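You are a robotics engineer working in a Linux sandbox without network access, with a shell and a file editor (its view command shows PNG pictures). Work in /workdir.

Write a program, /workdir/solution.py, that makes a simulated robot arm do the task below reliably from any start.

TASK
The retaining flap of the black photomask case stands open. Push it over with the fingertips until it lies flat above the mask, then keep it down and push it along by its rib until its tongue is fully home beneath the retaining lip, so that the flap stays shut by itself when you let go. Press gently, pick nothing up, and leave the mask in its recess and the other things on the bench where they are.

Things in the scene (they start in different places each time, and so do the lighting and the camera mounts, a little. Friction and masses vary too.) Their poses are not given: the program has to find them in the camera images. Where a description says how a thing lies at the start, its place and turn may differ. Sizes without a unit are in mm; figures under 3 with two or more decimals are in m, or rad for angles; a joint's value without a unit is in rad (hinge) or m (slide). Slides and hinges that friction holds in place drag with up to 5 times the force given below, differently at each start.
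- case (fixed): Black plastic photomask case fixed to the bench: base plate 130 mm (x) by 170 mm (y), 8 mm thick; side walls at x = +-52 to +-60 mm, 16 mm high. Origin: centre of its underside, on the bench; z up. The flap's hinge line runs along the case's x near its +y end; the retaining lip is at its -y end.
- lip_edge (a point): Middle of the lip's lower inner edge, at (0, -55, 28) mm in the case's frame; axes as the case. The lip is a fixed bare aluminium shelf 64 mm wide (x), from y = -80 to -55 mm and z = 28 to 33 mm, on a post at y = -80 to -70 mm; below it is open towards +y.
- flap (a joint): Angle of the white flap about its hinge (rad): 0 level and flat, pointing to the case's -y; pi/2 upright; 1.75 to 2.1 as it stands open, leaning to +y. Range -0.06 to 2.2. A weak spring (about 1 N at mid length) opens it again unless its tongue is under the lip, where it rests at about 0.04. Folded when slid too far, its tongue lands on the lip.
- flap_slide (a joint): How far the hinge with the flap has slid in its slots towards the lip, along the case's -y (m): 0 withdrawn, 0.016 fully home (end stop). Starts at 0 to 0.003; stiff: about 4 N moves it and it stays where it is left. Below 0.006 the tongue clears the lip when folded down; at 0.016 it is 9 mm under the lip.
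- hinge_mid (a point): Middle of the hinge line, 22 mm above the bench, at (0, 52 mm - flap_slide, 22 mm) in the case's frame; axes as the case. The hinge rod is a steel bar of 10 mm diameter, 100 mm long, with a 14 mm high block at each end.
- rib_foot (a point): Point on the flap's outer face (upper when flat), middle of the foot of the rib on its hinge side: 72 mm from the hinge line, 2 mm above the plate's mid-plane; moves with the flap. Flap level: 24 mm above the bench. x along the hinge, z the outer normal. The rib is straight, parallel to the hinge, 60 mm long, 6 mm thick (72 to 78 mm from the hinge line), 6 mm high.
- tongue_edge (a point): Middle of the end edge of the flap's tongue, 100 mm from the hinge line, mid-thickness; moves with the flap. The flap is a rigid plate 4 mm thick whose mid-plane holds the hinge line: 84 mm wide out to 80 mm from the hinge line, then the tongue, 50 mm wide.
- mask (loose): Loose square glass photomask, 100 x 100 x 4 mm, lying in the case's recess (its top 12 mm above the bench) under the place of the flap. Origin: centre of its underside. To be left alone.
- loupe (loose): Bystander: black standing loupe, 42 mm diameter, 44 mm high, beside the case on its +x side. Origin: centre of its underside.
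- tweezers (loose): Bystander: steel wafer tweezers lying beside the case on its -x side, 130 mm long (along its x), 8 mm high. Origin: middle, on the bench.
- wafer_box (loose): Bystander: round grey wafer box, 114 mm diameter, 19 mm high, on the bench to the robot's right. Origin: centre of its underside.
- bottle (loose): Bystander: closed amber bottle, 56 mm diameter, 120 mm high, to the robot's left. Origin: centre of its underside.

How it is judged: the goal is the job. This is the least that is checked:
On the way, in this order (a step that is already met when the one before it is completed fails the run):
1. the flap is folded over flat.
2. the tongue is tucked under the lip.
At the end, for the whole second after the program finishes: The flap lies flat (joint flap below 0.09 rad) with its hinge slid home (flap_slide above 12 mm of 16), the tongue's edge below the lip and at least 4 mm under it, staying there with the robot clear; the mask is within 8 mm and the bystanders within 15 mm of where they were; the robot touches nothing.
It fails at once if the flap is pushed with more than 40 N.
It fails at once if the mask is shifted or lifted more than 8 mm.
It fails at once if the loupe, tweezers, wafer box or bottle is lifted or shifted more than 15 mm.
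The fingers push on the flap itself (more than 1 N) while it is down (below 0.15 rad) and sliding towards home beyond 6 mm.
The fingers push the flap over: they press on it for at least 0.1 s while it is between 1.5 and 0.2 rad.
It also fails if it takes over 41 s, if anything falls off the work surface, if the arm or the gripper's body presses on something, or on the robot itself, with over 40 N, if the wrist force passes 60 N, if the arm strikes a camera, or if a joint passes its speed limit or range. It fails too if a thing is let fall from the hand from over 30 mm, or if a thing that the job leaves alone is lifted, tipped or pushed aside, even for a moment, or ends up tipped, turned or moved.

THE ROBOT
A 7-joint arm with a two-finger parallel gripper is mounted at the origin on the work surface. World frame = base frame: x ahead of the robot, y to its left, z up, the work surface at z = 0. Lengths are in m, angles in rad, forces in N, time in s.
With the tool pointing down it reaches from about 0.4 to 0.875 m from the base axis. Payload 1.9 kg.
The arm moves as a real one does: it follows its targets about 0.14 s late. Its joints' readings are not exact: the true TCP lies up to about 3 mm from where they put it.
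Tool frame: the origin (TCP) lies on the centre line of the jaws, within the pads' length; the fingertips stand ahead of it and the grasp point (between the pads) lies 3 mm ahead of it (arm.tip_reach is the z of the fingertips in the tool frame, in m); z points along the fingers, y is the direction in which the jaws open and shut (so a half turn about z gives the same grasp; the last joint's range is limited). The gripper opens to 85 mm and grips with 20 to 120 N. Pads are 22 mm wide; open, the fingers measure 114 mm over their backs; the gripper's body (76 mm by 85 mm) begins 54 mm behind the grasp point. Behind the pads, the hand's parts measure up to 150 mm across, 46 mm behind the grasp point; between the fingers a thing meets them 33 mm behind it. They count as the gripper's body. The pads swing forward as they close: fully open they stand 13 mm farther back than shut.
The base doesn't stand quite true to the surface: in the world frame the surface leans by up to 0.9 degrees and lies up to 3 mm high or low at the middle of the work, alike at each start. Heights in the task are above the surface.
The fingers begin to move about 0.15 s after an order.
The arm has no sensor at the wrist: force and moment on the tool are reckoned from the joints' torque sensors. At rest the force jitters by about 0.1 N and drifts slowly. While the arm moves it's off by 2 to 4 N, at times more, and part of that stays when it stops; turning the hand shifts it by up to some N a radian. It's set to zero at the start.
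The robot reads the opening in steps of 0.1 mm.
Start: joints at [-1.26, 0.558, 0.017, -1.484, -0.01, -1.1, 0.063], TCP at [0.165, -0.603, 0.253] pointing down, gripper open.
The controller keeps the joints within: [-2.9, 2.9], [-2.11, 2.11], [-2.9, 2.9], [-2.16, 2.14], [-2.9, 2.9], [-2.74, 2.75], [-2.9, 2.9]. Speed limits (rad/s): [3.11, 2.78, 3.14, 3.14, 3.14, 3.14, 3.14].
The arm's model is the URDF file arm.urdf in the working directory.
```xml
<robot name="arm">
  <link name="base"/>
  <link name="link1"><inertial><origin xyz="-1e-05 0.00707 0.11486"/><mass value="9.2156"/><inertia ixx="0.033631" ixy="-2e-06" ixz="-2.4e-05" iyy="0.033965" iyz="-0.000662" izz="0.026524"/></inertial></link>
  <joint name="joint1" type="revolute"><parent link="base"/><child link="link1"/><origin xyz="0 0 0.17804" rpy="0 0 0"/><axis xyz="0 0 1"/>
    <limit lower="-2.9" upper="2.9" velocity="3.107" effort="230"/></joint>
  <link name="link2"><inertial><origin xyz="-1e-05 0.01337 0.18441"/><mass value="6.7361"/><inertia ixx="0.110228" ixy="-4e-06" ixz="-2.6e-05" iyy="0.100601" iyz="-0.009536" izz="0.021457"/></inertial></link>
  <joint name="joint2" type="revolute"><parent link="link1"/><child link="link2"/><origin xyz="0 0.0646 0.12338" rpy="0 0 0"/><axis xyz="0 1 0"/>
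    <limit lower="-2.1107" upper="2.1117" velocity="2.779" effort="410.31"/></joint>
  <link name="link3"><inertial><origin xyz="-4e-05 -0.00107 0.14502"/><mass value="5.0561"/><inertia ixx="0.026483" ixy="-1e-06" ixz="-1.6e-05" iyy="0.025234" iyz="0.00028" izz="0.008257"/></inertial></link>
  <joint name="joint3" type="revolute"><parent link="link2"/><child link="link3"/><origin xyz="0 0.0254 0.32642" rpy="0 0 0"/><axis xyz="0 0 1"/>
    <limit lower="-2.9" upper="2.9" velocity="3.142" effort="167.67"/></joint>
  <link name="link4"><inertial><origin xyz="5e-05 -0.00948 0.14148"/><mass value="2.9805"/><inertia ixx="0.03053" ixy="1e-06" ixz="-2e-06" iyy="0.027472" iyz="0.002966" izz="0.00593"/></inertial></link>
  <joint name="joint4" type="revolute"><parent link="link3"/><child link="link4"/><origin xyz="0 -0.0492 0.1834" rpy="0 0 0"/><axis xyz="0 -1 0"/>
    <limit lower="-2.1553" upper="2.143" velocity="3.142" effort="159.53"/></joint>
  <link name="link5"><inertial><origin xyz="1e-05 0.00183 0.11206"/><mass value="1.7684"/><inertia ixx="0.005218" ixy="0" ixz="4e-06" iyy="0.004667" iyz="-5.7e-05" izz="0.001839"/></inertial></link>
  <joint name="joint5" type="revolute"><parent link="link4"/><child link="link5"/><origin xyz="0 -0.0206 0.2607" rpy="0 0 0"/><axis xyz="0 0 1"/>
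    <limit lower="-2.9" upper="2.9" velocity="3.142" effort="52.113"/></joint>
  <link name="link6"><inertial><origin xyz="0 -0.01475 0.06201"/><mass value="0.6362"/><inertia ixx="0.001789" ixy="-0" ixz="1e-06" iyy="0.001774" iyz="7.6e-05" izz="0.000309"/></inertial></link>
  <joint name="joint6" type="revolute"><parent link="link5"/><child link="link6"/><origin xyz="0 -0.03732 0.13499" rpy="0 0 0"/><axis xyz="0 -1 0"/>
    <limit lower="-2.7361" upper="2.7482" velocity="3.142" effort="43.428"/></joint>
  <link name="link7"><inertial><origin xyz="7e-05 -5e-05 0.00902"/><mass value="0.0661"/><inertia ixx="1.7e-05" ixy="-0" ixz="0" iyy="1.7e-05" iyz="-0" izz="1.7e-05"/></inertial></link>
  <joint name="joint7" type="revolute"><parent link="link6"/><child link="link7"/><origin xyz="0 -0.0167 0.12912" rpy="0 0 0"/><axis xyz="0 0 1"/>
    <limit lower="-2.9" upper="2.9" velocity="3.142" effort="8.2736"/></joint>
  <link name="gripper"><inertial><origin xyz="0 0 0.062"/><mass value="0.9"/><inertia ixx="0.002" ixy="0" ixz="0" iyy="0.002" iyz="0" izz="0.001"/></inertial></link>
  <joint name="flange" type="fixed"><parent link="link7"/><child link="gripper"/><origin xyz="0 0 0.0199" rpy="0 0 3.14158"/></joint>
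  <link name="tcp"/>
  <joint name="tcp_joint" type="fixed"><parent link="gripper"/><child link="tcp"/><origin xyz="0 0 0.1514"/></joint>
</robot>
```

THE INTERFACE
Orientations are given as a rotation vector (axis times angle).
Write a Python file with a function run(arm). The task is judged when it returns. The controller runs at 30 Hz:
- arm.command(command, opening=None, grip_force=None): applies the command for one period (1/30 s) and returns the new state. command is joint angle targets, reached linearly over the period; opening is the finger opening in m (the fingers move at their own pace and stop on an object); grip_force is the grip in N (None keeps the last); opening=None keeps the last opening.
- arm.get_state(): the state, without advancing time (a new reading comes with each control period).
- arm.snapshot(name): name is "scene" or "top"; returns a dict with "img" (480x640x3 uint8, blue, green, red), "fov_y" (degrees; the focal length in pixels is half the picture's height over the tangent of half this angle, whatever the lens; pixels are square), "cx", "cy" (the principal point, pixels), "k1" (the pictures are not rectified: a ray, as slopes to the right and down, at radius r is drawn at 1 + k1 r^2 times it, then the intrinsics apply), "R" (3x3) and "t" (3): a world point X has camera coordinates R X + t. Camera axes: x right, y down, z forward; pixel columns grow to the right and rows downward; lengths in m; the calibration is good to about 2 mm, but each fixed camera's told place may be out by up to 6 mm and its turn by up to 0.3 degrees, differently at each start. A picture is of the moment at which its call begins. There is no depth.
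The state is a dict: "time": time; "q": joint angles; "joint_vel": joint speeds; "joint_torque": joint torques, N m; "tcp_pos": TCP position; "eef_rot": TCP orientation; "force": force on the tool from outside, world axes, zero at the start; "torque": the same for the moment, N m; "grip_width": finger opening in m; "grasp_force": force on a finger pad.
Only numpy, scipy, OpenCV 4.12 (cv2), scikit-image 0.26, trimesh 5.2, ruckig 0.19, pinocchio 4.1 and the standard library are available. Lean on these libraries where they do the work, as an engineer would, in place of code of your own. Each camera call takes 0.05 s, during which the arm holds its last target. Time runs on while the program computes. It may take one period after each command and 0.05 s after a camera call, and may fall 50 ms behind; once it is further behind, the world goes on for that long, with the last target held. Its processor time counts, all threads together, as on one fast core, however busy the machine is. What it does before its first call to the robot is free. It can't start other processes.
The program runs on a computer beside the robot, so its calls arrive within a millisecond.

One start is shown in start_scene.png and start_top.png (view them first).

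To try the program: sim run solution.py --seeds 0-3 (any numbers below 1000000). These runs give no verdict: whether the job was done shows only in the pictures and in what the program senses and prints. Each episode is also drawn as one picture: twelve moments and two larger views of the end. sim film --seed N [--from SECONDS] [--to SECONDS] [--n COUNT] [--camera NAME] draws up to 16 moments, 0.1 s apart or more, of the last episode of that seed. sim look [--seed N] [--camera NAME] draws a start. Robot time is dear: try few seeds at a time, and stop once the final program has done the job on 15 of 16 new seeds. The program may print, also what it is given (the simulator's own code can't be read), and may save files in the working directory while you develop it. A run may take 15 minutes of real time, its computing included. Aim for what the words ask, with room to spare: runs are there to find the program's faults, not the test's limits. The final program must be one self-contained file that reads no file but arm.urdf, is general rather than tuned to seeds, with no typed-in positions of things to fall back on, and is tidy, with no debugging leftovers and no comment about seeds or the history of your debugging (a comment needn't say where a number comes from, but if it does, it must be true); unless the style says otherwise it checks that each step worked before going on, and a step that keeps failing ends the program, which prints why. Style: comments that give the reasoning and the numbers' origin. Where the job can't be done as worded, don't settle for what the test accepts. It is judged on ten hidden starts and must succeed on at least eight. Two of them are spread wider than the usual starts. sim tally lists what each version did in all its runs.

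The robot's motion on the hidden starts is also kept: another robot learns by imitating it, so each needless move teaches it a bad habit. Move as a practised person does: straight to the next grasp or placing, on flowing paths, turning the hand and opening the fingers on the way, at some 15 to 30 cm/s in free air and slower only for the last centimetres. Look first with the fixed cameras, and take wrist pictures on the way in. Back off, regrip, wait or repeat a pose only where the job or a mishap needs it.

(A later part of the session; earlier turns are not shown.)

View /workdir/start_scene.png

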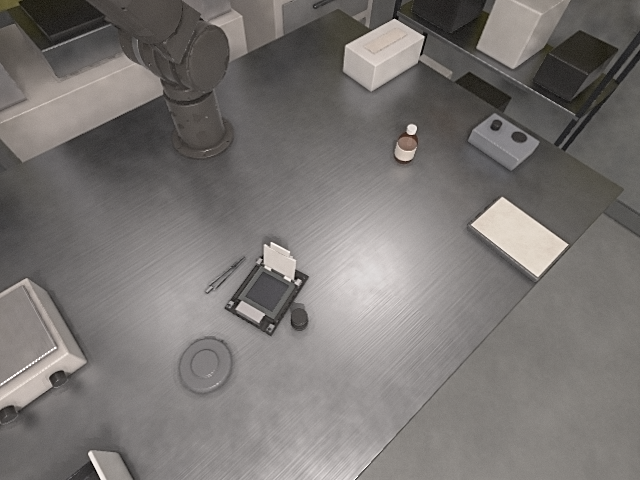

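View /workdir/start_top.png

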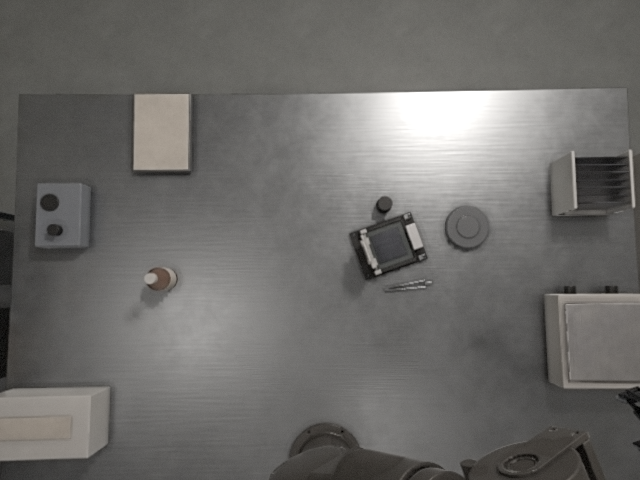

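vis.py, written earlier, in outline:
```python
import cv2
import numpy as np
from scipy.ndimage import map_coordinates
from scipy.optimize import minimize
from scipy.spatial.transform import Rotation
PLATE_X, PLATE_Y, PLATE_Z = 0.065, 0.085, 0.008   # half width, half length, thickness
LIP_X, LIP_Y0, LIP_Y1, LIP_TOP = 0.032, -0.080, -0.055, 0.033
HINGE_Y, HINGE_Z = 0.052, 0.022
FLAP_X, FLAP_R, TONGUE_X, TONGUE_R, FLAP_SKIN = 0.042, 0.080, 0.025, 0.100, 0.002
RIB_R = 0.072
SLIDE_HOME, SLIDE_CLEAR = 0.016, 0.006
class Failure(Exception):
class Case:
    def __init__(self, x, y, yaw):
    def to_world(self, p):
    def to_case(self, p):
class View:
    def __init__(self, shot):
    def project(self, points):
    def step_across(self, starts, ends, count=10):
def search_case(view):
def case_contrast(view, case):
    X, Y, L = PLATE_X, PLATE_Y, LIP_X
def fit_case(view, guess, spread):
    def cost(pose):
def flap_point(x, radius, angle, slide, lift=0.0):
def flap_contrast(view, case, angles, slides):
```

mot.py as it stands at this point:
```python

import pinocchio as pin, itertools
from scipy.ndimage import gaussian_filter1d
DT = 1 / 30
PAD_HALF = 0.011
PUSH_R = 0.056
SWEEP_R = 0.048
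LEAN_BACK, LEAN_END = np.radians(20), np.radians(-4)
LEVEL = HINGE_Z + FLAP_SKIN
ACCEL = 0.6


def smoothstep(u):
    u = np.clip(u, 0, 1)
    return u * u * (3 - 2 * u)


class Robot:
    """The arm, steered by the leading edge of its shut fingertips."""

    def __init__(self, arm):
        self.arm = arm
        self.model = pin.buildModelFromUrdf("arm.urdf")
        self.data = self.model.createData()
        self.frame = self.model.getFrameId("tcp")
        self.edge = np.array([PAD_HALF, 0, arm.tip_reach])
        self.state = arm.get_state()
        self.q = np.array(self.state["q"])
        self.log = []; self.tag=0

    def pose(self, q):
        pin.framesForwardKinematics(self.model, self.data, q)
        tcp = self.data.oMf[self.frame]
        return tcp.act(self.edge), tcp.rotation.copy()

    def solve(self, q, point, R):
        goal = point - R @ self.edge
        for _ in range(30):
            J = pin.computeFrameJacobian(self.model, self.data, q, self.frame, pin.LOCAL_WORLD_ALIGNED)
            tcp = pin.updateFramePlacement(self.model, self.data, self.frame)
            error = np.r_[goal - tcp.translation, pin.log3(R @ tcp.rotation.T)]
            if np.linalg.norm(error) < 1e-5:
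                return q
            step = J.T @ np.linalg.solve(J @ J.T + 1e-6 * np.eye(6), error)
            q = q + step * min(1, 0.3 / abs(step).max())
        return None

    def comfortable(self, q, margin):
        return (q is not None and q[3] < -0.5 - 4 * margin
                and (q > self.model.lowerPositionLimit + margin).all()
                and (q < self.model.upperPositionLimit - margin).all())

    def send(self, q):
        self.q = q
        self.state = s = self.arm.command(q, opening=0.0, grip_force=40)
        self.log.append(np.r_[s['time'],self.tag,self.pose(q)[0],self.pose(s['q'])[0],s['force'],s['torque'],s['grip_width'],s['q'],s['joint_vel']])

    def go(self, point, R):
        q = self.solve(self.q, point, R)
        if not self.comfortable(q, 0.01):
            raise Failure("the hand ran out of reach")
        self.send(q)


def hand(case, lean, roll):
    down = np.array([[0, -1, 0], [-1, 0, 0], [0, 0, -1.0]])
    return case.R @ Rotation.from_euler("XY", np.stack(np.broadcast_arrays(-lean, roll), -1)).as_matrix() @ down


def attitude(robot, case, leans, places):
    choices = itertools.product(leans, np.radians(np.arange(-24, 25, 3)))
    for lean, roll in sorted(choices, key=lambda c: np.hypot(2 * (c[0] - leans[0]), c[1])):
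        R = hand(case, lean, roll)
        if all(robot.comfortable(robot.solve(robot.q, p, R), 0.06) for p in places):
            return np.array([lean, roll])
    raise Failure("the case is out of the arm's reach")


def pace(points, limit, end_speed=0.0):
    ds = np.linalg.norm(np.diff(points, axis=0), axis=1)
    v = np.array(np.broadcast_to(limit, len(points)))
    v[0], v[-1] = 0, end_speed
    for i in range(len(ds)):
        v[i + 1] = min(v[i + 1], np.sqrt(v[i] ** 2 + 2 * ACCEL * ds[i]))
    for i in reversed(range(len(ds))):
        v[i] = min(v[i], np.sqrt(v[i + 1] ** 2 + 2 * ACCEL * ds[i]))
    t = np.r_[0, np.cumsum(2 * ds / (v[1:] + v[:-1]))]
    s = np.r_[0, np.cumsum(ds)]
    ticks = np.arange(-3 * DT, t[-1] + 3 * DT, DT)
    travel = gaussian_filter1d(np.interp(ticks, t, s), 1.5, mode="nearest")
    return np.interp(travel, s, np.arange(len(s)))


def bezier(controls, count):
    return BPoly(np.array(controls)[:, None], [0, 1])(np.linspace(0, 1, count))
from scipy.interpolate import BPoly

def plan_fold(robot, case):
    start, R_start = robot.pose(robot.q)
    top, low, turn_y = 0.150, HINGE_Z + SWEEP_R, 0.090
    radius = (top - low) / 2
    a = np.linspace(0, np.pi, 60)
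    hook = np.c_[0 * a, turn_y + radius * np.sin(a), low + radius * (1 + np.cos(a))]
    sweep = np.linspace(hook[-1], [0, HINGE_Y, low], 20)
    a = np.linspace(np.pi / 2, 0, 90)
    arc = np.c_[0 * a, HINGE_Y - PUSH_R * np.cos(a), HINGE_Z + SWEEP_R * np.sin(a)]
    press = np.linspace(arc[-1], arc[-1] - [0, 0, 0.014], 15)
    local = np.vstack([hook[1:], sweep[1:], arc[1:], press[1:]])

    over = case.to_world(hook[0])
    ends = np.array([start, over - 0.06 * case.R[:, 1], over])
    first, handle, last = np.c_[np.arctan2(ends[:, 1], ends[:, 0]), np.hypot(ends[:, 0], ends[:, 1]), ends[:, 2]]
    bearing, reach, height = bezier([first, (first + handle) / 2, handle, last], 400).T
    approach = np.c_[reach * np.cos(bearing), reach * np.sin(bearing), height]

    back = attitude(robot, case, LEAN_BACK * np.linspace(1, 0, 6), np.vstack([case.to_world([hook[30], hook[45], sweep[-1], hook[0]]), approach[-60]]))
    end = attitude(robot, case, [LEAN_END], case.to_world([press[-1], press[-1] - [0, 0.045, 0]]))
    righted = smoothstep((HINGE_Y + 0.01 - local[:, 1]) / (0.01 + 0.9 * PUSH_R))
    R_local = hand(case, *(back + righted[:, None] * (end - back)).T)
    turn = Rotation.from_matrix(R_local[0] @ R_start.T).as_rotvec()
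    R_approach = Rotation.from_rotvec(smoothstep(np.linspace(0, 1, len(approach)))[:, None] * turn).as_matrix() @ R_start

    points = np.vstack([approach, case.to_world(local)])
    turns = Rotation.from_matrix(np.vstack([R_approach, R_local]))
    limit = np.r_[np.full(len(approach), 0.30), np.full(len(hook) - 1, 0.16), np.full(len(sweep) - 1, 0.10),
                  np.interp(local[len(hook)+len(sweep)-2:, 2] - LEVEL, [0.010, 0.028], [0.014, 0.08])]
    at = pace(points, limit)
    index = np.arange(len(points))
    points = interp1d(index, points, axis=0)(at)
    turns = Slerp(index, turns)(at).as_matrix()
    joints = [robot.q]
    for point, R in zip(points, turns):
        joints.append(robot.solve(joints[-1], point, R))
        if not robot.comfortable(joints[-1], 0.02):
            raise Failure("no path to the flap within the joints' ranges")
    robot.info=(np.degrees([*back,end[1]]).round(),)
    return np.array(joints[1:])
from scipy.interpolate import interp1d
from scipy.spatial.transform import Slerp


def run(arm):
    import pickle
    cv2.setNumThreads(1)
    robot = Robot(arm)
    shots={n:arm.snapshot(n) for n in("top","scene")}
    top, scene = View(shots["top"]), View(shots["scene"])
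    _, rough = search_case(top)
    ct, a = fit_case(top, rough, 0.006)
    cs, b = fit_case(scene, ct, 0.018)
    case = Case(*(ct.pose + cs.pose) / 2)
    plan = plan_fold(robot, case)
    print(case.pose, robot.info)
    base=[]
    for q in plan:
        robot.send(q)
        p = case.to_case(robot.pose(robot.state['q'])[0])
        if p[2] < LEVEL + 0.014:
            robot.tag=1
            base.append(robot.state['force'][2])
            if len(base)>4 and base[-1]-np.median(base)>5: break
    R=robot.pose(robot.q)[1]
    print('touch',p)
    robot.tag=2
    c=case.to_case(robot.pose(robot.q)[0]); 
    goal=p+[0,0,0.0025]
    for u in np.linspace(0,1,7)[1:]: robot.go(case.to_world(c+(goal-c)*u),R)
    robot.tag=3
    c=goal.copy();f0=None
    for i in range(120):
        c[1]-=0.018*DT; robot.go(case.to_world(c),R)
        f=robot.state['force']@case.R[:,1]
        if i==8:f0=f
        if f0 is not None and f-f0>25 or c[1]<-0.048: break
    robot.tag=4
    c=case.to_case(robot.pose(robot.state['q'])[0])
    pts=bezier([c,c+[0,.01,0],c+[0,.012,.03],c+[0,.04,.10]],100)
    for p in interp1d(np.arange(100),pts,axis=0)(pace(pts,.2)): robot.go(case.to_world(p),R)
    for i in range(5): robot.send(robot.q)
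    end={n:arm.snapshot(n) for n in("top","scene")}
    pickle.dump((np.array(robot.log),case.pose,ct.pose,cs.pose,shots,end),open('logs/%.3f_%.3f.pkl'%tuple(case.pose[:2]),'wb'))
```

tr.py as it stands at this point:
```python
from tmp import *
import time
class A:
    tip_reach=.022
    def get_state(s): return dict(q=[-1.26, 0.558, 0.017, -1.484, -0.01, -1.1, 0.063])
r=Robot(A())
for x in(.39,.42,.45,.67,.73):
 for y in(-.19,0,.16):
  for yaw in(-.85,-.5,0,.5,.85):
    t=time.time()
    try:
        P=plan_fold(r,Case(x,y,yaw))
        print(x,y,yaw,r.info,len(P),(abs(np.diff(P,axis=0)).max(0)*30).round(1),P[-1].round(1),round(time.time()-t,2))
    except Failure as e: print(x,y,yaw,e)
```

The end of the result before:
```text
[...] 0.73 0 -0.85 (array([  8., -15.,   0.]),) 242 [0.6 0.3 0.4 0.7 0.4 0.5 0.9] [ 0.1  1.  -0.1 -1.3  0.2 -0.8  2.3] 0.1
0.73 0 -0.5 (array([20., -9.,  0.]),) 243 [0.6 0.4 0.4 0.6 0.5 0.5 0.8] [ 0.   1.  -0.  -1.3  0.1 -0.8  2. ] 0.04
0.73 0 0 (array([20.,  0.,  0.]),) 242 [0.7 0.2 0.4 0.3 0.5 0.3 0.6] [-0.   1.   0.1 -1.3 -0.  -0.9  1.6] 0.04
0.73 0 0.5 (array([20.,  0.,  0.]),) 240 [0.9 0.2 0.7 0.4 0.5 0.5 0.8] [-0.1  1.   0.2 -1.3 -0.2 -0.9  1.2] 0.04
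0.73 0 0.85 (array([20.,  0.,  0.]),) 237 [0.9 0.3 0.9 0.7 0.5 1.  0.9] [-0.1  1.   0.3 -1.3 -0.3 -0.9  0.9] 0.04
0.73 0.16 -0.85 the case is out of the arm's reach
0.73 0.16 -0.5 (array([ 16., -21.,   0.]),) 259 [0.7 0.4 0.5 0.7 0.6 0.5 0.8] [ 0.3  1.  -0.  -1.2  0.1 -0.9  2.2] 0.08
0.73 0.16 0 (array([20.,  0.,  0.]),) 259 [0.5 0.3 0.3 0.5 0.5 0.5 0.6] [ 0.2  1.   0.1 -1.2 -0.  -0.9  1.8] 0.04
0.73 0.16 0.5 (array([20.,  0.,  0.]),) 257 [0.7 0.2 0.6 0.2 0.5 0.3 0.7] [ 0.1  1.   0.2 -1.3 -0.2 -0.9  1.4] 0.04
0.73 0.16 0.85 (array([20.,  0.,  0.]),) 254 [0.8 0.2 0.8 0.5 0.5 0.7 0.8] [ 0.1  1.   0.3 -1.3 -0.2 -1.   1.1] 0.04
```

```bash
cd /workdir; python3 - <<'E'
s=open('mot.py').read()
a=s.index('def attitude');b=s.index('def pace')
s=s[:a]+'''def attitudes(robot, case, leans, max_roll, places):
    rolls = np.radians(np.arange(-max_roll, max_roll + 1, 3))
    for lean, roll in sorted(itertools.product(leans, rolls), key=lambda c: np.hypot(2 * (c[0] - leans[0]), c[1])):
        R = hand(case, lean, roll)
        if all(robot.comfortable(robot.solve(robot.q, p, R), 0.05) for p in case.to_world(places)):
            yield np.array([lean, roll])


'''+s[b:]
a=s.index('    back = attitude');b=s.index('from scipy.interpolate import interp1d')
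s=s[:a]+'''    points = np.vstack([approach, case.to_world(local)])
    limit = np.r_[np.full(len(approach), 0.30), np.full(len(hook) - 1, 0.16), np.full(len(sweep) - 1, 0.10),
                  np.interp(local[len(hook)+len(sweep)-2:, 2] - LEVEL, [0.010, 0.028], [0.014, 0.08])]
    at = pace(points, limit)
    index = np.arange(len(points))
    points = interp1d(index, points, axis=0)(at)
    righted = smoothstep((HINGE_Y + 0.01 - local[:, 1]) / (0.01 + 0.9 * PUSH_R))
    end = next(attitudes(robot, case, [LEAN_END], 24, [press[-1], press[-1] - [0, 0.045, 0]]), None)
    if end is None: raise Failure('end')
    for back in attitudes(robot, case, LEAN_BACK * np.linspace(1, 0, 6), 42, [hook[30], hook[45], sweep[-1], hook[0]]):
        R_local = hand(case, *(back + righted[:, None] * (end - back)).T)
        turn = Rotation.from_matrix(R_local[0] @ R_start.T).as_rotvec()
        R_approach = Rotation.from_rotvec(smoothstep(np.linspace(0, 1, len(approach)))[:, None] * turn).as_matrix() @ R_start
        turns = Slerp(index, Rotation.from_matrix(np.vstack([R_approach, R_local])))(at).as_matrix()
        joints = [robot.q]
        for point, R in zip(points, turns):
            joints.append(robot.solve(joints[-1], point, R))
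            if not robot.comfortable(joints[-1], 0.02):
                break
        else:
            robot.info=(np.degrees([*back,end[1]]).round(),)
            return np.array(joints[1:])
    raise Failure("the case is out of the arm's reach")
'''+s[b:]
open('mot.py','w').write(s)
E
cat vis.py mot.py > tmp.py; sed -i 's/(.39,.42,.45,.67,.73)/(.39,.42,.45)/' tr.py; python3 tr.py; sim run tmp.py --seeds 2-4
```

```text
0.39 -0.19 -0.85 (array([20.,  0.,  3.]),) 202 [1.  0.4 0.6 0.4 0.5 0.5 1.6] [-0.4  0.7 -0.  -2.1  0.3 -0.4  1.7] 0.02
0.39 -0.19 -0.5 (array([20.,  0.,  3.]),) 203 [1.3 0.4 0.8 0.4 0.5 0.4 1.5] [-0.4  0.7  0.  -2.1  0.1 -0.4  1.5] 0.02
0.39 -0.19 0 (array([16., 18.,  3.]),) 203 [1.  0.3 0.5 0.4 0.5 0.5 1.1] [-0.5  0.7  0.1 -2.1 -0.  -0.4  1.2] 0.11
0.39 -0.19 0.5 the case is out of the arm's reach
0.39 -0.19 0.85 the case is out of the arm's reach
0.39 0 -0.85 (array([20.,  0., 21.]),) 222 [1.2 0.4 0.6 0.4 0.7 0.4 1.3] [-0.2  0.7  0.1 -2.   0.4 -0.7  1.9] 0.03
0.39 0 -0.5 (array([20.,  0., 15.]),) 224 [1.2 0.3 0.6 0.3 0.7 0.4 1.2] [-0.1  0.7  0.1 -2.1  0.2 -0.6  1.8] 0.04
0.39 0 0 (array([20., 12., 12.]),) 225 [1.  0.3 0.5 0.3 0.5 0.4 1.1] [-0.1  0.7  0.1 -2.1  0.  -0.6  1.6] 0.08
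0.39 0 0.5 (array([16., 27., 15.]),) 224 [0.8 0.3 0.3 0.3 0.4 0.4 1. ] [ 0.   0.7  0.2 -2.1 -0.2 -0.6  1.4] 0.09
0.39 0 0.85 (array([ 0., 42., 21.]),) 223 [0.7 0.3 0.2 0.3 0.3 0.7 0.7] [ 0.1  0.7  0.1 -2.1 -0.4 -0.7  1.3] 0.13
0.39 0.16 -0.85 end
0.39 0.16 -0.5 (array([20.,  9., 18.]),) 244 [0.8 0.3 0.4 0.5 0.6 0.6 1. ] [ 0.2  0.7  0.1 -2.   0.3 -0.6  2. ] 0.04
0.39 0.16 0 (array([20.,  3., 12.]),) 245 [1.  0.3 0.5 0.3 0.6 0.4 1.1] [ 0.2  0.7  0.2 -2.1  0.1 -0.6  1.9] 0.03
0.39 0.16 0.5 (array([20., 15.,  9.]),) 245 [0.9 0.3 0.4 0.3 0.5 0.5 1. ] [ 0.3  0.7  0.2 -2.1 -0.1 -0.5  1.7] 0.05
0.39 0.16 0.85 (array([20., 27., 12.]),) 244 [0.9 0.3 0.3 0.2 0.5 0.6 1.1] [ 0.3  0.7  0.3 -2.1 -0.3 -0.6  1.5] 0.06
0.42 -0.19 -0.85 (array([20.,  0.,  0.]),) 203 [0.9 0.4 0.5 0.5 0.5 0.7 1.5] [-0.3  0.7 -0.1 -2.1  0.3 -0.4  1.8] 0.03
0.42 -0.19 -0.5 (array([20.,  0.,  0.]),) 204 [1.2 0.4 0.7 0.3 0.5 0.4 1.4] [-0.4  0.7  0.  -2.1  0.1 -0.4  1.6] 0.02
0.42 -0.19 0 (array([20.,  6.,  0.]),) 204 [1.4 0.4 0.9 0.4 0.6 0.4 1.2] [-0.5  0.7  0.1 -2.1 -0.1 -0.4  1.3] 0.02
0.42 -0.19 0.5 (array([12., 33.,  0.]),) 203 [1.3 0.5 0.7 0.4 0.7 0.8 1.3] [-0.5  0.7  0.2 -2.1 -0.2 -0.4  0.9] 0.13
0.42 -0.19 0.85 the case is out of the arm's reach
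0.42 0 -0.85 (array([20.,  0., 15.]),) 223 [1.  0.4 0.5 0.5 0.7 0.5 1.2] [-0.1  0.7  0.  -2.   0.4 -0.6  2. ] 0.04
0.42 0 -0.5 (array([20.,  0.,  9.]),) 225 [1.  0.4 0.6 0.3 0.6 0.4 1.2] [-0.1  0.7  0.1 -2.1  0.2 -0.5  1.9] 0.04
0.42 0 0 (array([20., 18.,  6.]),) 226 [0.8 0.4 0.4 0.5 0.5 0.8 1. ] [-0.   0.7  0.1 -2.1  0.  -0.5  1.6] 0.28
0.42 0 0.5 (array([20., 24.,  9.]),) 225 [1.  0.3 0.5 0.3 0.5 0.5 1.2] [-0.   0.7  0.2 -2.1 -0.2 -0.5  1.4] 0.06
0.42 0 0.85 the case is out of the arm's reach
0.42 0.16 -0.85 (array([16., 15., 15.]),) 242 [0.6 0.4 0.2 0.7 0.4 0.8 0.9] [ 0.2  0.7  0.  -2.   0.5 -0.5  2.2] 0.05
0.42 0.16 -0.5 (array([20.,  6.,  9.]),) 244 [0.7 0.4 0.3 0.7 0.5 0.9 0.9] [ 0.3  0.7  0.1 -2.   0.3 -0.5  2.2] 0.03
0.42 0.16 0 (array([20.,  0.,  6.]),) 246 [1.  0.3 0.6 0.3 0.6 0.5 1. ] [ 0.3  0.7  0.2 -2.1  0.  -0.5  1.9] 0.03
0.42 0.16 0.5 (array([16., 21.,  3.]),) 246 [0.7 0.4 0.3 0.5 0.4 0.9 0.8] [ 0.3  0.6  0.2 -2.1 -0.1 -0.4  1.6] 0.35
0.42 0.16 0.85 (array([20., 24.,  6.]),) 244 [1.  0.4 0.4 0.3 0.5 0.7 1.1] [ 0.2  0.7  0.3 -2.1 -0.3 -0.5  1.4] 0.06
0.45 -0.19 -0.85 (array([20.,  0.,  0.]),) 205 [0.9 0.4 0.5 0.5 0.5 0.7 1.4] [-0.3  0.7 -0.1 -2.   0.3 -0.4  1.8] 0.03
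0.45 -0.19 -0.5 (array([20.,  0.,  0.]),) 206 [1.1 0.4 0.7 0.3 0.5 0.4 1.3] [-0.4  0.7  0.  -2.   0.2 -0.4  1.6] 0.03
0.45 -0.19 0 (array([20.,  0.,  0.]),) 206 [1.5 0.4 1.1 0.4 0.6 0.4 1.2] [-0.5  0.7  0.1 -2.  -0.1 -0.4  1.3] 0.03
0.45 -0.19 0.5 (array([20., 27.,  0.]),) 204 [1.5 0.5 1.  0.4 0.8 0.6 1.5] [-0.5  0.7  0.2 -2.1 -0.2 -0.5  0.9] 0.06
0.45 -0.19 0.85 (array([ 4., 42.,  0.]),) 202 [1.3 0.6 0.7 0.3 0.8 0.9 1.4] [-0.5  0.7  0.2 -2.1 -0.3 -0.5  0.6] 0.11
0.45 0 -0.85 (array([20.,  0.,  6.]),) 224 [0.8 0.4 0.4 0.6 0.5 0.8 1.2] [ 0.   0.7 -0.  -2.   0.3 -0.5  2.1] 0.04
0.45 0 -0.5 (array([20.,  0.,  3.]),) 226 [0.9 0.4 0.5 0.5 0.5 0.6 1.1] [ 0.   0.7  0.  -2.1  0.2 -0.4  1.9] 0.03
0.45 0 0 (array([16., 27.,  0.]),) 226 [0.7 0.5 0.3 0.8 0.4 1.4 0.8] [-0.   0.6  0.1 -2.1  0.1 -0.4  1.6] 0.7
0.45 0 0.5 (array([16., 18.,  3.]),) 225 [1.  0.3 0.5 0.3 0.5 0.5 1.1] [-0.1  0.6  0.2 -2.1 -0.2 -0.5  1.3] 0.05
0.45 0 0.85 (array([20., 36.,  6.]),) 224 [1.2 0.5 0.6 0.3 0.7 0.9 1.4] [-0.1  0.7  0.2 -2.1 -0.3 -0.5  1.1] 0.07
0.45 0.16 -0.85 (array([16., 12.,  0.]),) 243 [0.6 0.4 0.2 0.8 0.3 1.2 0.9] [ 0.5  0.7 -0.1 -2.   0.3 -0.4  2.5] 0.03
0.45 0.16 -0.5 (array([20.,  3.,  0.]),) 245 [0.7 0.4 0.2 0.8 0.4 1.1 0.9] [ 0.4  0.7 -0.  -2.1  0.2 -0.3  2.3] 0.02
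0.45 0.16 0 (array([20.,  0.,  0.]),) 246 [0.9 0.4 0.5 0.4 0.5 0.7 0.9] [ 0.3  0.7  0.1 -2.1 -0.  -0.4  2. ] 0.03
0.45 0.16 0.5 (array([20.,  6.,  0.]),) 246 [1.1 0.3 0.6 0.2 0.6 0.5 1.1] [ 0.2  0.7  0.2 -2.1 -0.2 -0.4  1.6] 0.03
0.45 0.16 0.85 (array([20., 21.,  0.]),) 244 [1.1 0.4 0.6 0.3 0.6 0.8 1.2] [ 0.2  0.7  0.3 -2.1 -0.3 -0.4  1.4] 0.04
seed 2: ran (11.52 s, 0.09 s of it while the program computed)
  peaks (forces smoothed over 0.04 s; joint_speed as a share of its limit): {'wrist_N': 32.44, 'joint_speed': 0.4}
  printed:
    [ 0.44167737 -0.13475667 -0.4946555 ] (array([20.,  0.,  0.]),)
    touch [ 6.48984491e-05 -3.88051354e-03  2.21898742e-02]
seed 3: ran (11.64 s, 0.11 s of it while the program computed)
  peaks (forces smoothed over 0.04 s; joint_speed as a share of its limit): {'wrist_N': 35.18, 'joint_speed': 0.4}
  printed:
    [ 0.44778183 -0.02282539  0.09953192] (array([20.,  3.,  3.]),)
    touch [ 0.0003609  -0.00194651  0.02174993]
seed 4: ran (12.45 s, 0.08 s of it while the program computed)
  peaks (forces smoothed over 0.04 s; joint_speed as a share of its limit): {'wrist_N': 35.97, 'joint_speed': 0.27}
  printed:
    [ 0.59510521  0.02658775 -0.50677602] (array([20.,  0.,  0.]),)
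    touch [ 3.10144968e-05 -3.96973168e-03  2.09226116e-02]
seed 2 drawn, picture: /workdir/pics/film_15_2.png
seed 3 drawn, picture: /workdir/pics/film_15_3.png
seed 4 drawn, picture: /workdir/pics/film_15_4.png
3 run
```

View /workdir/pics/film_15_4.png

```bash
cd /workdir; python3 -c "import matplotlib" ; cat > pl.py <<'E'
import pickle,glob,sys,numpy as np
from vis import *
np.set_printoptions(suppress=True,linewidth=160,precision=1)
for f in sys.argv[1:]:
    L,p,*_=pickle.load(open(f,'rb'));c=Case(*p);print(f)
    i0=np.argmax(L[:,1]>0)
    for i,r in enumerate(L):
        if (i>i0-60 and i<i0 and i%6==0) or (i>=i0 and (r[1]<3 or i%2==0) and (r[1]<4 or i%6==0)):
            print('%.2f %d'%tuple(r[:2]),c.to_case(r[2:5])*1000,c.to_case(r[5:8])*1000,r[8:11]@c.R, round(r[14]*1000,1))
E
python3 pl.py logs/0.595* logs/0.448*
```

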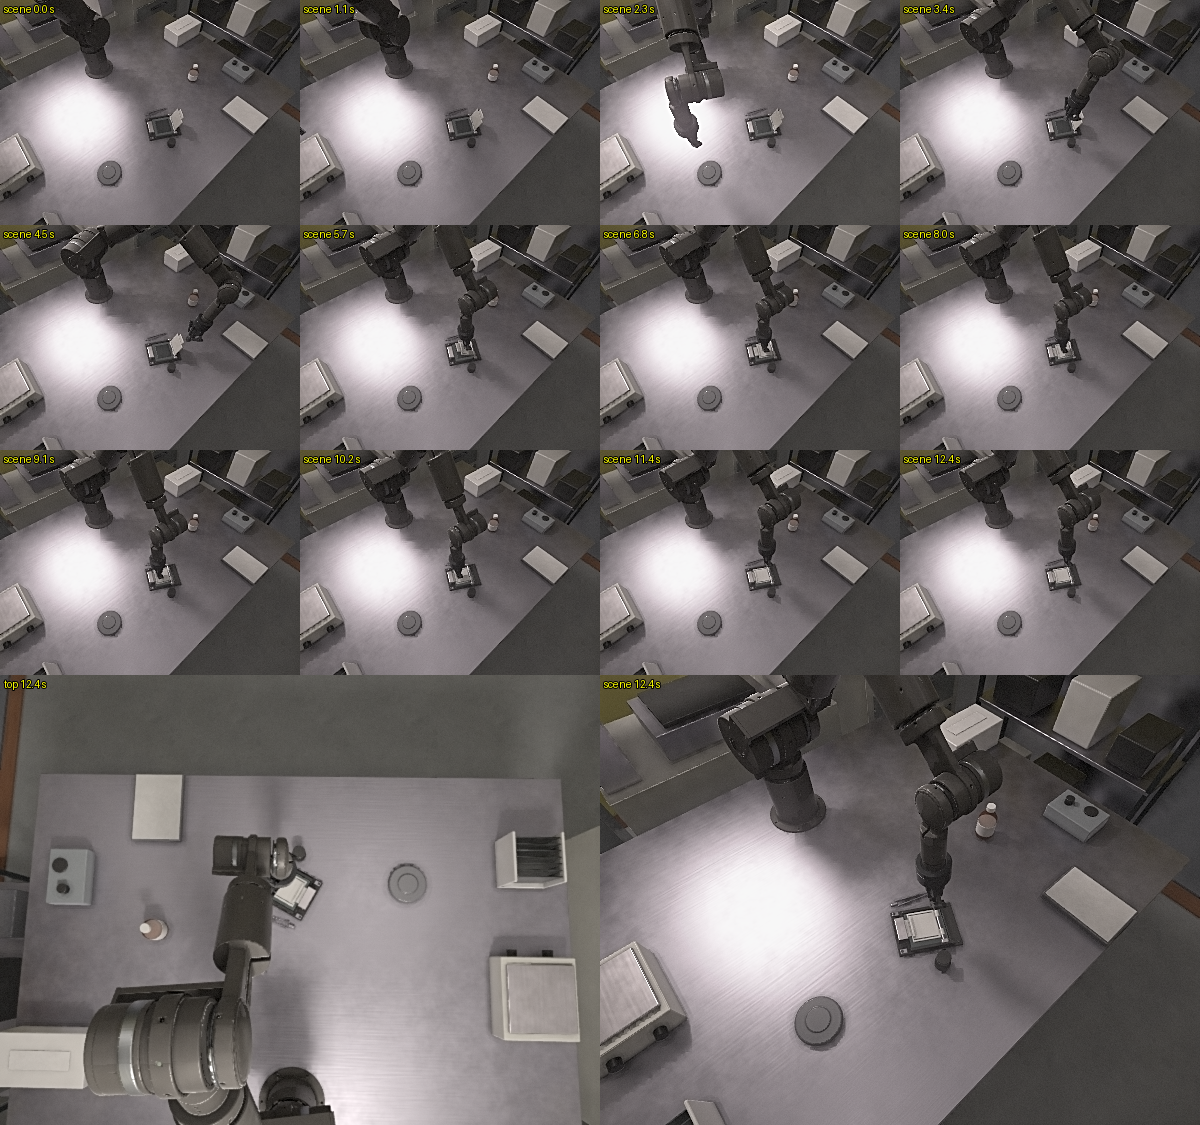

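```text
logs/0.595_0.027.pkl
4.22 0 [ -0.  125.7  91.9] [ -0.7 126.8 112.5] [1.4 5.5 1.7] 0.0
4.42 0 [ -0.  102.2  71.9] [ -1.  126.1  83.9] [-0.1  6.2  2.2] 0.0
4.62 0 [-0.  78.7 70. ] [ -4.7 102.6  65.7] [-0.   4.8  0.7] 0.0
4.82 0 [-0.  58.7 70. ] [-2.6 78.  67.2] [0.1 6.  1.4] 0.0
5.02 0 [-0.  41.5 69.1] [-0.9 56.  67.4] [-0.7  8.8 -0.3] 0.0
5.22 0 [-0.  26.2 64.6] [ 2.2 35.7 67.9] [0.5 6.6 0.3] 0.0
5.42 0 [-0.  12.6 56.1] [ 2.7 20.4 63.8] [-1.2  7.1  0.5] 0.0
5.62 0 [-0.   3.2 45.6] [ 3.2  6.7 54.9] [-1.7  5.5  0.5] 0.0
5.82 0 [-0.  -0.7 38.2] [ 2.6  0.8 46.4] [-0.1  3.7  2.1] -0.0
6.02 0 [-0.  -2.2 34.2] [ 0.9 -0.9 38.4] [0.9 4.9 1.5] -0.0
6.08 1 [-0.  -2.4 33.2] [ 0.4 -1.4 36.2] [1.8 4.1 0.7] -0.0
6.12 1 [-0.  -2.6 32.8] [ 0.3 -1.6 35.4] [1.6 3.9 0.5] -0.0
6.15 1 [-0.  -2.7 32.3] [ 0.2 -1.8 34.7] [1.9 3.4 0.4] -0.0
6.18 1 [-0.  -2.8 31.9] [ 0.1 -2.  34. ] [2.  3.6 1.1] -0.0
6.22 1 [-0.  -2.9 31.4] [ 0.1 -2.1 33.5] [2.  4.1 2.2] -0.0
6.25 1 [-0. -3. 31.] [ 0.1 -2.2 33. ] [1.7 4.6 3.3] -0.0
6.28 1 [-0.  -3.1 30.5] [ 0.1 -2.3 32.5] [1.4 3.9 2.9] -0.0
6.32 1 [-0.  -3.2 30.1] [ 0.1 -2.5 32.1] [1.3 3.  3.9] -0.0
6.35 1 [-0.  -3.3 29.6] [ 0.  -2.6 31.6] [1.8 2.2 3.7] -0.0
6.38 1 [-0.  -3.4 29.1] [ 0.  -2.7 31.1] [1.3 2.  4.1] -0.0
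6.42 1 [-0.  -3.5 28.7] [ 0.  -2.8 30.7] [1.5 2.5 4. ] -0.0
6.45 1 [-0.  -3.5 28.2] [-0.  -2.9 30.2] [0.5 3.6 3.2] -0.0
6.48 1 [-0.  -3.6 27.8] [-0.  -3.1 29.7] [0.7 3.6 2.6] -0.0
6.52 1 [-0.  -3.7 27.3] [-0.  -3.2 29.2] [0.5 3.5 3.6] -0.0
6.55 1 [-0.  -3.7 26.8] [-0.1 -3.3 28.7] [0.1 3.5 3.8] -0.0
6.58 1 [-0.  -3.8 26.4] [-0.1 -3.4 28.2] [-0.5  3.9  3.9] -0.0
6.62 1 [-0.  -3.8 25.9] [-0.1 -3.5 27.8] [0.8 3.3 4.3] -0.0
6.65 1 [-0.  -3.9 25.4] [-0.1 -3.6 27.3] [1.  2.8 3.7] -0.0
6.68 1 [-0.  -3.9 25. ] [-0.1 -3.6 26.8] [1.4 3.7 3.4] -0.0
6.72 1 [-0.  -3.9 24.5] [-0.1 -3.7 26.3] [2.  3.9 2.9] -0.0
6.75 1 [-0.  -3.9 24. ] [-0.1 -3.8 25.9] [2.2 4.2 3.7] -0.0
6.78 1 [-0.  -4.  23.6] [-0.1 -3.8 25.4] [1.8 4.3 3.8] -0.0
6.82 1 [-0.  -4.  23.1] [-0.1 -3.9 24.9] [1.6 5.2 3.3] -0.0
6.85 1 [-0.  -4.  22.6] [-0.1 -3.9 24.5] [1.8 4.7 3.3] -0.0
6.88 1 [-0.  -4.  22.2] [-0.1 -3.9 24. ] [2.2 4.5 2.7] -0.0
6.92 1 [-0.  -4.  21.7] [-0.1 -3.9 23.5] [2.  4.5 3.4] -0.0
6.95 1 [-0.  -4.  21.2] [-0.  -3.9 23.1] [1.4 4.2 3.5] -0.0
6.98 1 [-0.  -4.  20.8] [-0.  -4.  22.6] [2.5 3.8 2.4] -0.0
7.02 1 [-0.  -4.  20.3] [-0.1 -4.  22.1] [1.  4.  3.1] -0.0
7.05 1 [-0.  -4.  19.8] [-0.  -4.  21.7] [0.7 4.  3.2] -0.0
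7.08 1 [-0.  -4.  19.4] [-0.  -4.  21.2] [0.6 3.7 8.3] 0.0
7.12 1 [-0.  -4.  18.9] [ 0.  -4.  20.9] [-0.4  4.1 14.7] 0.0
7.15 2 [ 0.  -4.  19.7] [ 0.1 -4.  20.7] [-1.3  3.8 20.4] 0.0
7.18 2 [ 0.  -4.  20.4] [ 0.1 -4.  20.5] [-1.6  4.3 24.2] 0.0
7.22 2 [ 0.  -4.  21.2] [ 0.1 -4.  20.5] [-1.7  4.1 24.7] 0.0
7.25 2 [ 0.  -4.  21.9] [ 0.1 -4.  20.5] [-1.7  4.2 24.9] 0.0
7.28 2 [ 0.  -4.  22.7] [ 0.1 -4.  20.5] [-1.6  4.2 24.6] 0.0
7.32 2 [ 0.  -4.  23.4] [ 0.1 -4.  20.5] [-1.7  4.2 24.8] 0.0
7.35 3 [ 0.  -4.6 23.4] [ 0.1 -4.  20.5] [-1.7  4.3 24.8] 0.0
7.42 3 [ 0.  -5.8 23.4] [ 0.1 -4.  20.5] [-1.7  4.3 24.7] 0.0
7.48 3 [ 0.  -7.  23.4] [ 0.2 -4.  20.5] [-3.2  7.7 24.5] 0.0
7.55 3 [ 0.  -8.2 23.4] [ 0.2 -4.  20.6] [-4.2 10.  22.6] 0.0
7.62 3 [ 0.  -9.4 23.4] [-0.  -4.2 20.7] [ 1.  15.9 18. ] 0.0
7.68 3 [  0.  -10.6  23.4] [ 0.  -4.8 20.8] [ 0.4 15.4 14.7] 0.0
7.75 3 [  0.  -11.8  23.4] [-0.  -6.  20.8] [ 0.6 17.6 15.5] 0.0
7.82 3 [  0.  -13.   23.4] [ 0.  -7.2 20.8] [ 1.8 17.8 15. ] 0.0
7.88 3 [  0.  -14.2  23.4] [ 0.  -8.5 20.8] [ 1.7 19.1 15.3] 0.0
7.95 3 [  0.  -15.4  23.4] [ 0.  -9.7 20.8] [-0.3 19.4 16.2] 0.0
8.02 3 [  0.  -16.6  23.4] [  0.  -10.9  20.8] [-0.6 19.1 16.2] 0.0
8.08 3 [  0.  -17.8  23.4] [  0.  -12.2  20.8] [-0.5 19.  15.7] 0.0
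8.15 3 [  0.  -19.   23.4] [  0.  -13.4  20.8] [-0.3 18.8 15.7] 0.0
8.22 3 [  0.  -20.2  23.4] [  0.  -14.6  20.8] [-0.9 19.9 15.7] 0.0
8.28 3 [  0.  -21.4  23.4] [  0.  -15.6  20.8] [-0.6 19.3 16.6] 0.0
8.35 3 [  0.  -22.6  23.4] [  0.  -16.8  20.8] [-0.8 19.1 16.8] 0.0
8.42 3 [  0.  -23.8  23.4] [  0.  -18.   20.8] [-0.2 19.  16.4] 0.0
8.48 3 [  0.  -25.   23.4] [  0.  -19.2  20.8] [-0.8 18.6 16.6] 0.0
8.55 3 [  0.  -26.2  23.4] [  0.  -20.1  20.8] [ 0.1 21.2 14.9] -0.0
8.62 3 [  0.  -27.4  23.4] [ -0.  -21.   20.8] [ 1.1 19.1 14.4] -0.0
8.68 3 [  0.  -28.6  23.4] [ -0.1 -22.4  20.7] [ 1.8 17.4 13.6] -0.0
8.75 3 [  0.  -29.8  23.4] [ -0.1 -23.9  20.6] [ 0.7 15.2 13. ] -0.0
8.82 3 [  0.  -31.   23.4] [ -0.2 -25.3  20.5] [ 1.2 14.5 12.8] -0.0
8.88 3 [  0.  -32.2  23.4] [ -0.3 -26.7  20.5] [ 1.5 15.  13.7] -0.0
8.95 3 [  0.  -33.4  23.4] [ -0.3 -28.2  20.4] [ 1.2 13.5 13.3] -0.0
9.02 3 [  0.  -34.6  23.4] [ -0.4 -29.6  20.3] [ 0.8 14.5 11.8] -0.0
9.08 3 [  0.  -35.8  23.4] [ -0.4 -31.   20.3] [ 0.9 13.1 11.5] -0.0
9.15 3 [  0.  -37.   23.4] [ -0.5 -32.4  20.2] [ 0.3 14.8 12.2] -0.0
9.22 3 [  0.  -38.2  23.4] [ -0.5 -33.9  20.1] [-0.3 14.2 12.1] -0.0
9.28 3 [  0.  -39.4  23.4] [ -0.6 -35.3  20.1] [-0.2 11.5  9.4] -0.0
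9.35 3 [  0.  -40.6  23.4] [ -0.6 -35.7  20.1] [-0.9 17.4  9.8] -0.0
9.42 3 [  0.  -41.8  23.4] [ -0.6 -35.7  20.1] [-1.  20.2  9.4] -0.0
9.48 3 [  0.  -43.   23.4] [ -0.6 -35.9  20.1] [-0.2 23.9  9.3] -0.0
9.55 3 [  0.  -44.2  23.4] [ -0.5 -36.   20.1] [-0.2 27.3  8.5] -0.0
9.62 3 [  0.  -45.4  23.4] [ -0.5 -36.   20.2] [ 0.3 29.9  7.6] -0.0
9.68 3 [  0.  -46.6  23.4] [ -0.5 -36.1  20.2] [ 1. 34.  7.] -0.0
9.75 3 [  0.  -47.8  23.4] [ -0.5 -36.2  20.3] [ 1.  37.   5.7] -0.0
9.82 4 [ -0.5 -36.3  20.3] [ -0.5 -36.3  20.3] [ 1.8 40.4  4.8] -0.0
10.02 4 [ -0.5 -32.9  21.7] [ -1.6 -35.6  19.3] [12.5  4.8 17.9] -0.0
10.22 4 [ -0.5 -23.2  43.3] [ -5.3 -33.6  21.1] [ 0.7  3.4 -0.2] 0.0
10.42 4 [ -0.5 -11.1  80.3] [ -6.1 -21.2  48.7] [-0.7  2.8 -0.6] 0.0
10.62 4 [ -0.5  -0.1 110.5] [-5.2 -7.7 86.5] [-0.2  3.4 -1.3] 0.0
10.82 4 [ -0.5   3.6 120. ] [ -3.1   1.3 111.5] [-0.5  3.5  0.1] 0.0
11.02 4 [ -0.5   3.7 120.2] [ -1.6   3.4 118.4] [-0.9  4.2 -0.8] 0.0
logs/0.448_-0.023.pkl
3.84 0 [ -0.  124.6  89.9] [  1.5 129.3 110.7] [-2.3 -0.7 -1.6] 0.0
4.04 0 [ -0.  100.2  71.3] [  2.2 128.   80.6] [-1.4 -1.2 -2.1] 0.0
4.24 0 [-0.  77.3 70. ] [ 1.6 99.4 69.2] [-0.3  0.  -2.4] 0.0
4.44 0 [-0.  57.3 70. ] [ 0.1 72.4 68.3] [-0.5  0.3 -0.6] 0.0
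4.64 0 [-0.  40.3 68.9] [ 0.4 47.1 69.3] [-1.6  3.  -3.7] 0.0
4.84 0 [-0.  25.1 64.1] [ 0.1 31.1 67.4] [ 0.2  2.2 -0.9] 0.0
5.04 0 [-0.  11.8 55.4] [ 0.  15.  61.9] [ 1.1  0.8 -1.9] 0.0
5.24 0 [-0.   2.8 44.9] [ 1.1  1.3 54.6] [-0.   2.8 -1. ] 0.0
5.44 0 [-0.  -0.9 37.8] [ 1.1 -3.2 44.2] [ 1.1 -1.7  0.4] 0.0
5.64 1 [-0.  -2.2 34. ] [-0.2 -2.  36.5] [ 1.5 -2.3 -0.5] 0.0
5.67 1 [-0.  -2.4 33.5] [-0.2 -2.  35.8] [ 1.4 -2.   0.8] 0.0
5.71 1 [-0.  -2.5 33. ] [-0.2 -2.1 35.2] [ 1.8 -1.7  0.8] -0.0
5.74 1 [-0.  -2.6 32.6] [-0.2 -2.2 34.7] [ 1.4 -1.9  1.3] -0.0
5.78 1 [-0.  -2.7 32.1] [-0.2 -2.2 34.2] [ 1.5 -2.2  1. ] -0.0
5.81 1 [-0.  -2.8 31.7] [-0.1 -2.3 33.7] [ 1.8 -2.2  1.5] -0.0
5.84 1 [-0.  -3.  31.2] [-0.1 -2.4 33.2] [ 0.6 -2.4  0.9] -0.0
5.88 1 [-0.  -3.1 30.8] [-0.1 -2.5 32.7] [ 0.6 -2.  -0.3] -0.0
5.91 1 [-0.  -3.2 30.3] [-0.1 -2.5 32.3] [-0.3 -1.7 -0.9] -0.0
5.94 1 [-0.  -3.2 29.9] [-0.  -2.6 31.8] [ 0.  -1.9 -0.5] -0.0
5.97 1 [-0.  -3.3 29.4] [-0.  -2.6 31.3] [ 0.4 -1.8 -0.4] -0.0
6.01 1 [-0.  -3.4 28.9] [ 0.  -2.6 30.8] [-0.1 -0.9  0.1] -0.0
6.04 1 [-0.  -3.5 28.5] [ 0.  -2.6 30.4] [-0.3 -0.3 -0.1] -0.0
6.08 1 [-0.  -3.6 28. ] [ 0.1 -2.6 29.9] [ 0.3 -0.3  0.3] -0.0
6.11 1 [-0.  -3.6 27.6] [ 0.1 -2.6 29.4] [0.1 0.1 0.6] -0.0
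6.14 1 [-0.  -3.7 27.1] [ 0.1 -2.6 28.9] [-0.2  0.2  0.6] -0.0
6.17 1 [-0.  -3.7 26.6] [ 0.2 -2.6 28.4] [0.2 0.1 1.2] -0.0
6.21 1 [-0.  -3.8 26.2] [ 0.2 -2.5 27.9] [ 0.1 -1.2  1.1] -0.0
6.24 1 [-0.  -3.8 25.7] [ 0.2 -2.5 27.5] [-0.4 -1.1  2.3] -0.0
6.28 1 [-0.  -3.9 25.2] [ 0.2 -2.4 27. ] [ 0.2 -1.4  1.7] -0.0
6.31 1 [-0.  -3.9 24.8] [ 0.3 -2.3 26.5] [ 0.8 -1.6  2.1] -0.0
6.34 1 [-0.  -3.9 24.3] [ 0.3 -2.3 26. ] [ 0.6 -1.6  1.1] -0.0
6.38 1 [-0.  -4.  23.8] [ 0.3 -2.2 25.5] [ 0.4 -0.9  0.9] -0.0
6.41 1 [-0.  -4.  23.4] [ 0.3 -2.2 25.1] [ 0.1 -1.2  1.7] -0.0
6.44 1 [-0.  -4.  22.9] [ 0.3 -2.1 24.6] [-0.2 -1.4  2.1] -0.0
6.47 1 [-0.  -4.  22.4] [ 0.3 -2.  24.1] [-0.1 -1.7  1.9] -0.0
6.51 1 [-0. -4. 22.] [ 0.4 -2.  23.6] [-0.1 -1.5  2.4] -0.0
6.54 1 [-0.  -4.  21.5] [ 0.4 -1.9 23.2] [-0.2 -1.2  2.6] -0.0
6.58 1 [-0. -4. 21.] [ 0.4 -1.9 22.7] [-0.1 -0.9  2.6] -0.0
6.61 1 [-0.  -4.  20.6] [ 0.4 -1.8 22.2] [ 0.5 -0.4  2.8] -0.0
6.64 1 [-0.  -4.  20.1] [ 0.4 -1.9 21.7] [0.2 1.9 6.6] -0.0
6.67 2 [ 0.1 -3.7 20.8] [ 0.4 -2.1 21.4] [-0.2  7.  14.8] -0.0
6.71 2 [ 0.1 -3.3 21.5] [ 0.4 -2.1 21.1] [-0.2  8.9 21.3] -0.0
6.74 2 [ 0.2 -3.  22.2] [ 0.4 -2.1 20.9] [-0.3  8.6 24.8] -0.0
6.78 2 [ 0.2 -2.6 22.9] [ 0.4 -2.1 20.9] [-0.4  8.5 24.5] -0.0
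6.81 2 [ 0.3 -2.3 23.6] [ 0.4 -2.1 20.9] [-0.5  8.7 24.6] -0.0
6.84 2 [ 0.4 -1.9 24.2] [ 0.4 -2.1 20.9] [-0.6  8.6 24.4] -0.0
6.91 3 [ 0.4 -3.1 24.2] [ 0.4 -2.1 20.9] [-0.6  8.6 24.5] -0.0
6.97 3 [ 0.4 -4.3 24.2] [ 0.4 -2.1 20.9] [-0.7  8.6 24. ] -0.0
7.04 3 [ 0.4 -5.5 24.2] [ 0.3 -2.1 21.1] [ 0.5  7.8 20.3] -0.0
7.11 3 [ 0.4 -6.7 24.2] [ 0.3 -2.1 21.1] [ 1.   8.1 19.2] -0.0
7.17 3 [ 0.4 -7.9 24.2] [ 0.2 -2.6 21.1] [ 2.7 10.  18.6] 0.0
7.24 3 [ 0.4 -9.1 24.2] [ 0.1 -3.5 21.2] [ 5.3  9.9 17.7] 0.0
7.31 3 [  0.4 -10.3  24.2] [ 0.  -4.6 21.2] [ 4.8 10.3 16.2] 0.0
7.38 3 [  0.4 -11.5  24.2] [-0.1 -5.7 21.2] [ 6.4 10.  16.9] 0.0
7.44 3 [  0.4 -12.7  24.2] [-0.2 -7.  21.2] [ 6.5 10.4 15.4] 0.0
7.51 3 [  0.4 -13.9  24.2] [-0.3 -8.4 21.2] [ 9.2 10.1 14.8] 0.0
7.58 3 [  0.4 -15.1  24.2] [-0.4 -9.6 21.2] [11.7  9.1 15.5] 0.0
7.64 3 [  0.4 -16.3  24.2] [ -0.5 -10.9  21.2] [12.4 10.  15.3] 0.0
7.71 3 [  0.4 -17.5  24.2] [ -0.6 -12.1  21.3] [13.3 10.9 16.1] 0.0
7.78 3 [  0.4 -18.7  24.2] [ -0.8 -13.3  21.3] [11.6 11.5 14.3] 0.0
7.84 3 [  0.4 -19.9  24.2] [ -1.  -14.6  21.3] [12.5 10.7 14.5] 0.0
7.91 3 [  0.4 -21.1  24.2] [ -1.1 -15.8  21.3] [13.1 10.1 14.1] 0.0
7.97 3 [  0.4 -22.3  24.2] [ -2.1 -17.1  21.3] [10.2  9.  11.9] 0.0
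8.04 3 [  0.4 -23.5  24.2] [ -3.  -18.3  21.3] [ 7.4  8.4 11.2] 0.0
8.11 3 [  0.4 -24.7  24.2] [ -3.8 -19.6  21.3] [4.6 6.7 9.1] 0.0
8.18 3 [  0.4 -25.9  24.2] [ -4.4 -20.9  21.3] [3.9 5.1 5.5] 0.0
8.24 3 [  0.4 -27.1  24.2] [ -5.  -22.2  21.4] [2.8 4.6 3.8] 0.0
8.31 3 [  0.4 -28.3  24.2] [ -5.6 -23.6  21.4] [2.4 3.3 3.3] 0.0
8.38 3 [  0.4 -29.5  24.2] [ -6.1 -24.9  21.4] [2.3 2.5 1.3] 0.0
8.44 3 [  0.4 -30.7  24.2] [ -6.  -26.6  21.7] [-1.1 -0.  -2.2] 0.0
8.51 3 [  0.4 -31.9  24.2] [ -4.5 -28.5  22.2] [-1.8  0.7 -3.5] -0.0
8.57 3 [  0.4 -33.1  24.2] [ -3.1 -30.4  22.7] [ 0.3  1.3 -3.9] -0.0
8.64 3 [  0.4 -34.3  24.2] [ -2.4 -31.7  23. ] [-1.4 12.  -4.2] 0.0
8.71 3 [  0.4 -35.5  24.2] [ -2.4 -32.7  23.2] [-1.9 12.  -2.8] 0.0
8.78 3 [  0.4 -36.7  24.2] [ -2.5 -33.7  23.3] [-1.6 16.9 -3.5] 0.0
8.84 3 [  0.4 -37.9  24.2] [ -2.5 -33.9  23.3] [-1.1 25.9 -3.6] 0.0
8.91 3 [  0.4 -39.1  24.2] [ -2.5 -34.   23.3] [-1.9 29.4 -3.7] 0.0
8.97 3 [  0.4 -40.3  24.2] [ -2.5 -34.2  23.3] [-0.9 35.4 -4.2] 0.0
9.04 4 [ -2.5 -34.1  23.3] [ -2.5 -34.2  23.3] [-1.6 37.3 -4.6] 0.0
9.24 4 [ -2.5 -29.2  26.4] [ -2.1 -33.8  23.3] [-5.9 16.  -2.6] 0.0
9.44 4 [ -2.5 -19.3  52.1] [ -0.3 -30.6  31.2] [-0.7 -0.6 -4.3] 0.0
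9.64 4 [-2.5 -6.9 89.5] [ -3.8 -21.   64.3] [ 0.2 -0.3 -4.8] 0.0
9.84 4 [ -2.5   3.2 116.6] [-7.2 -8.3 99.3] [-0.9 -1.1 -4.2] 0.0
10.04 4 [ -2.5   5.8 123.2] [ -4.7   1.  119.8] [-0.5  0.3 -2.5] 0.0
10.24 4 [ -2.5   5.8 123.3] [ -3.6   4.6 122.5] [-0.5 -3.2 -3. ] 0.0
Traceback (most recent call last):
  File "<string>", line 1, in <module>
    import matplotlib
ModuleNotFoundError: No module named 'matplotlib'
```

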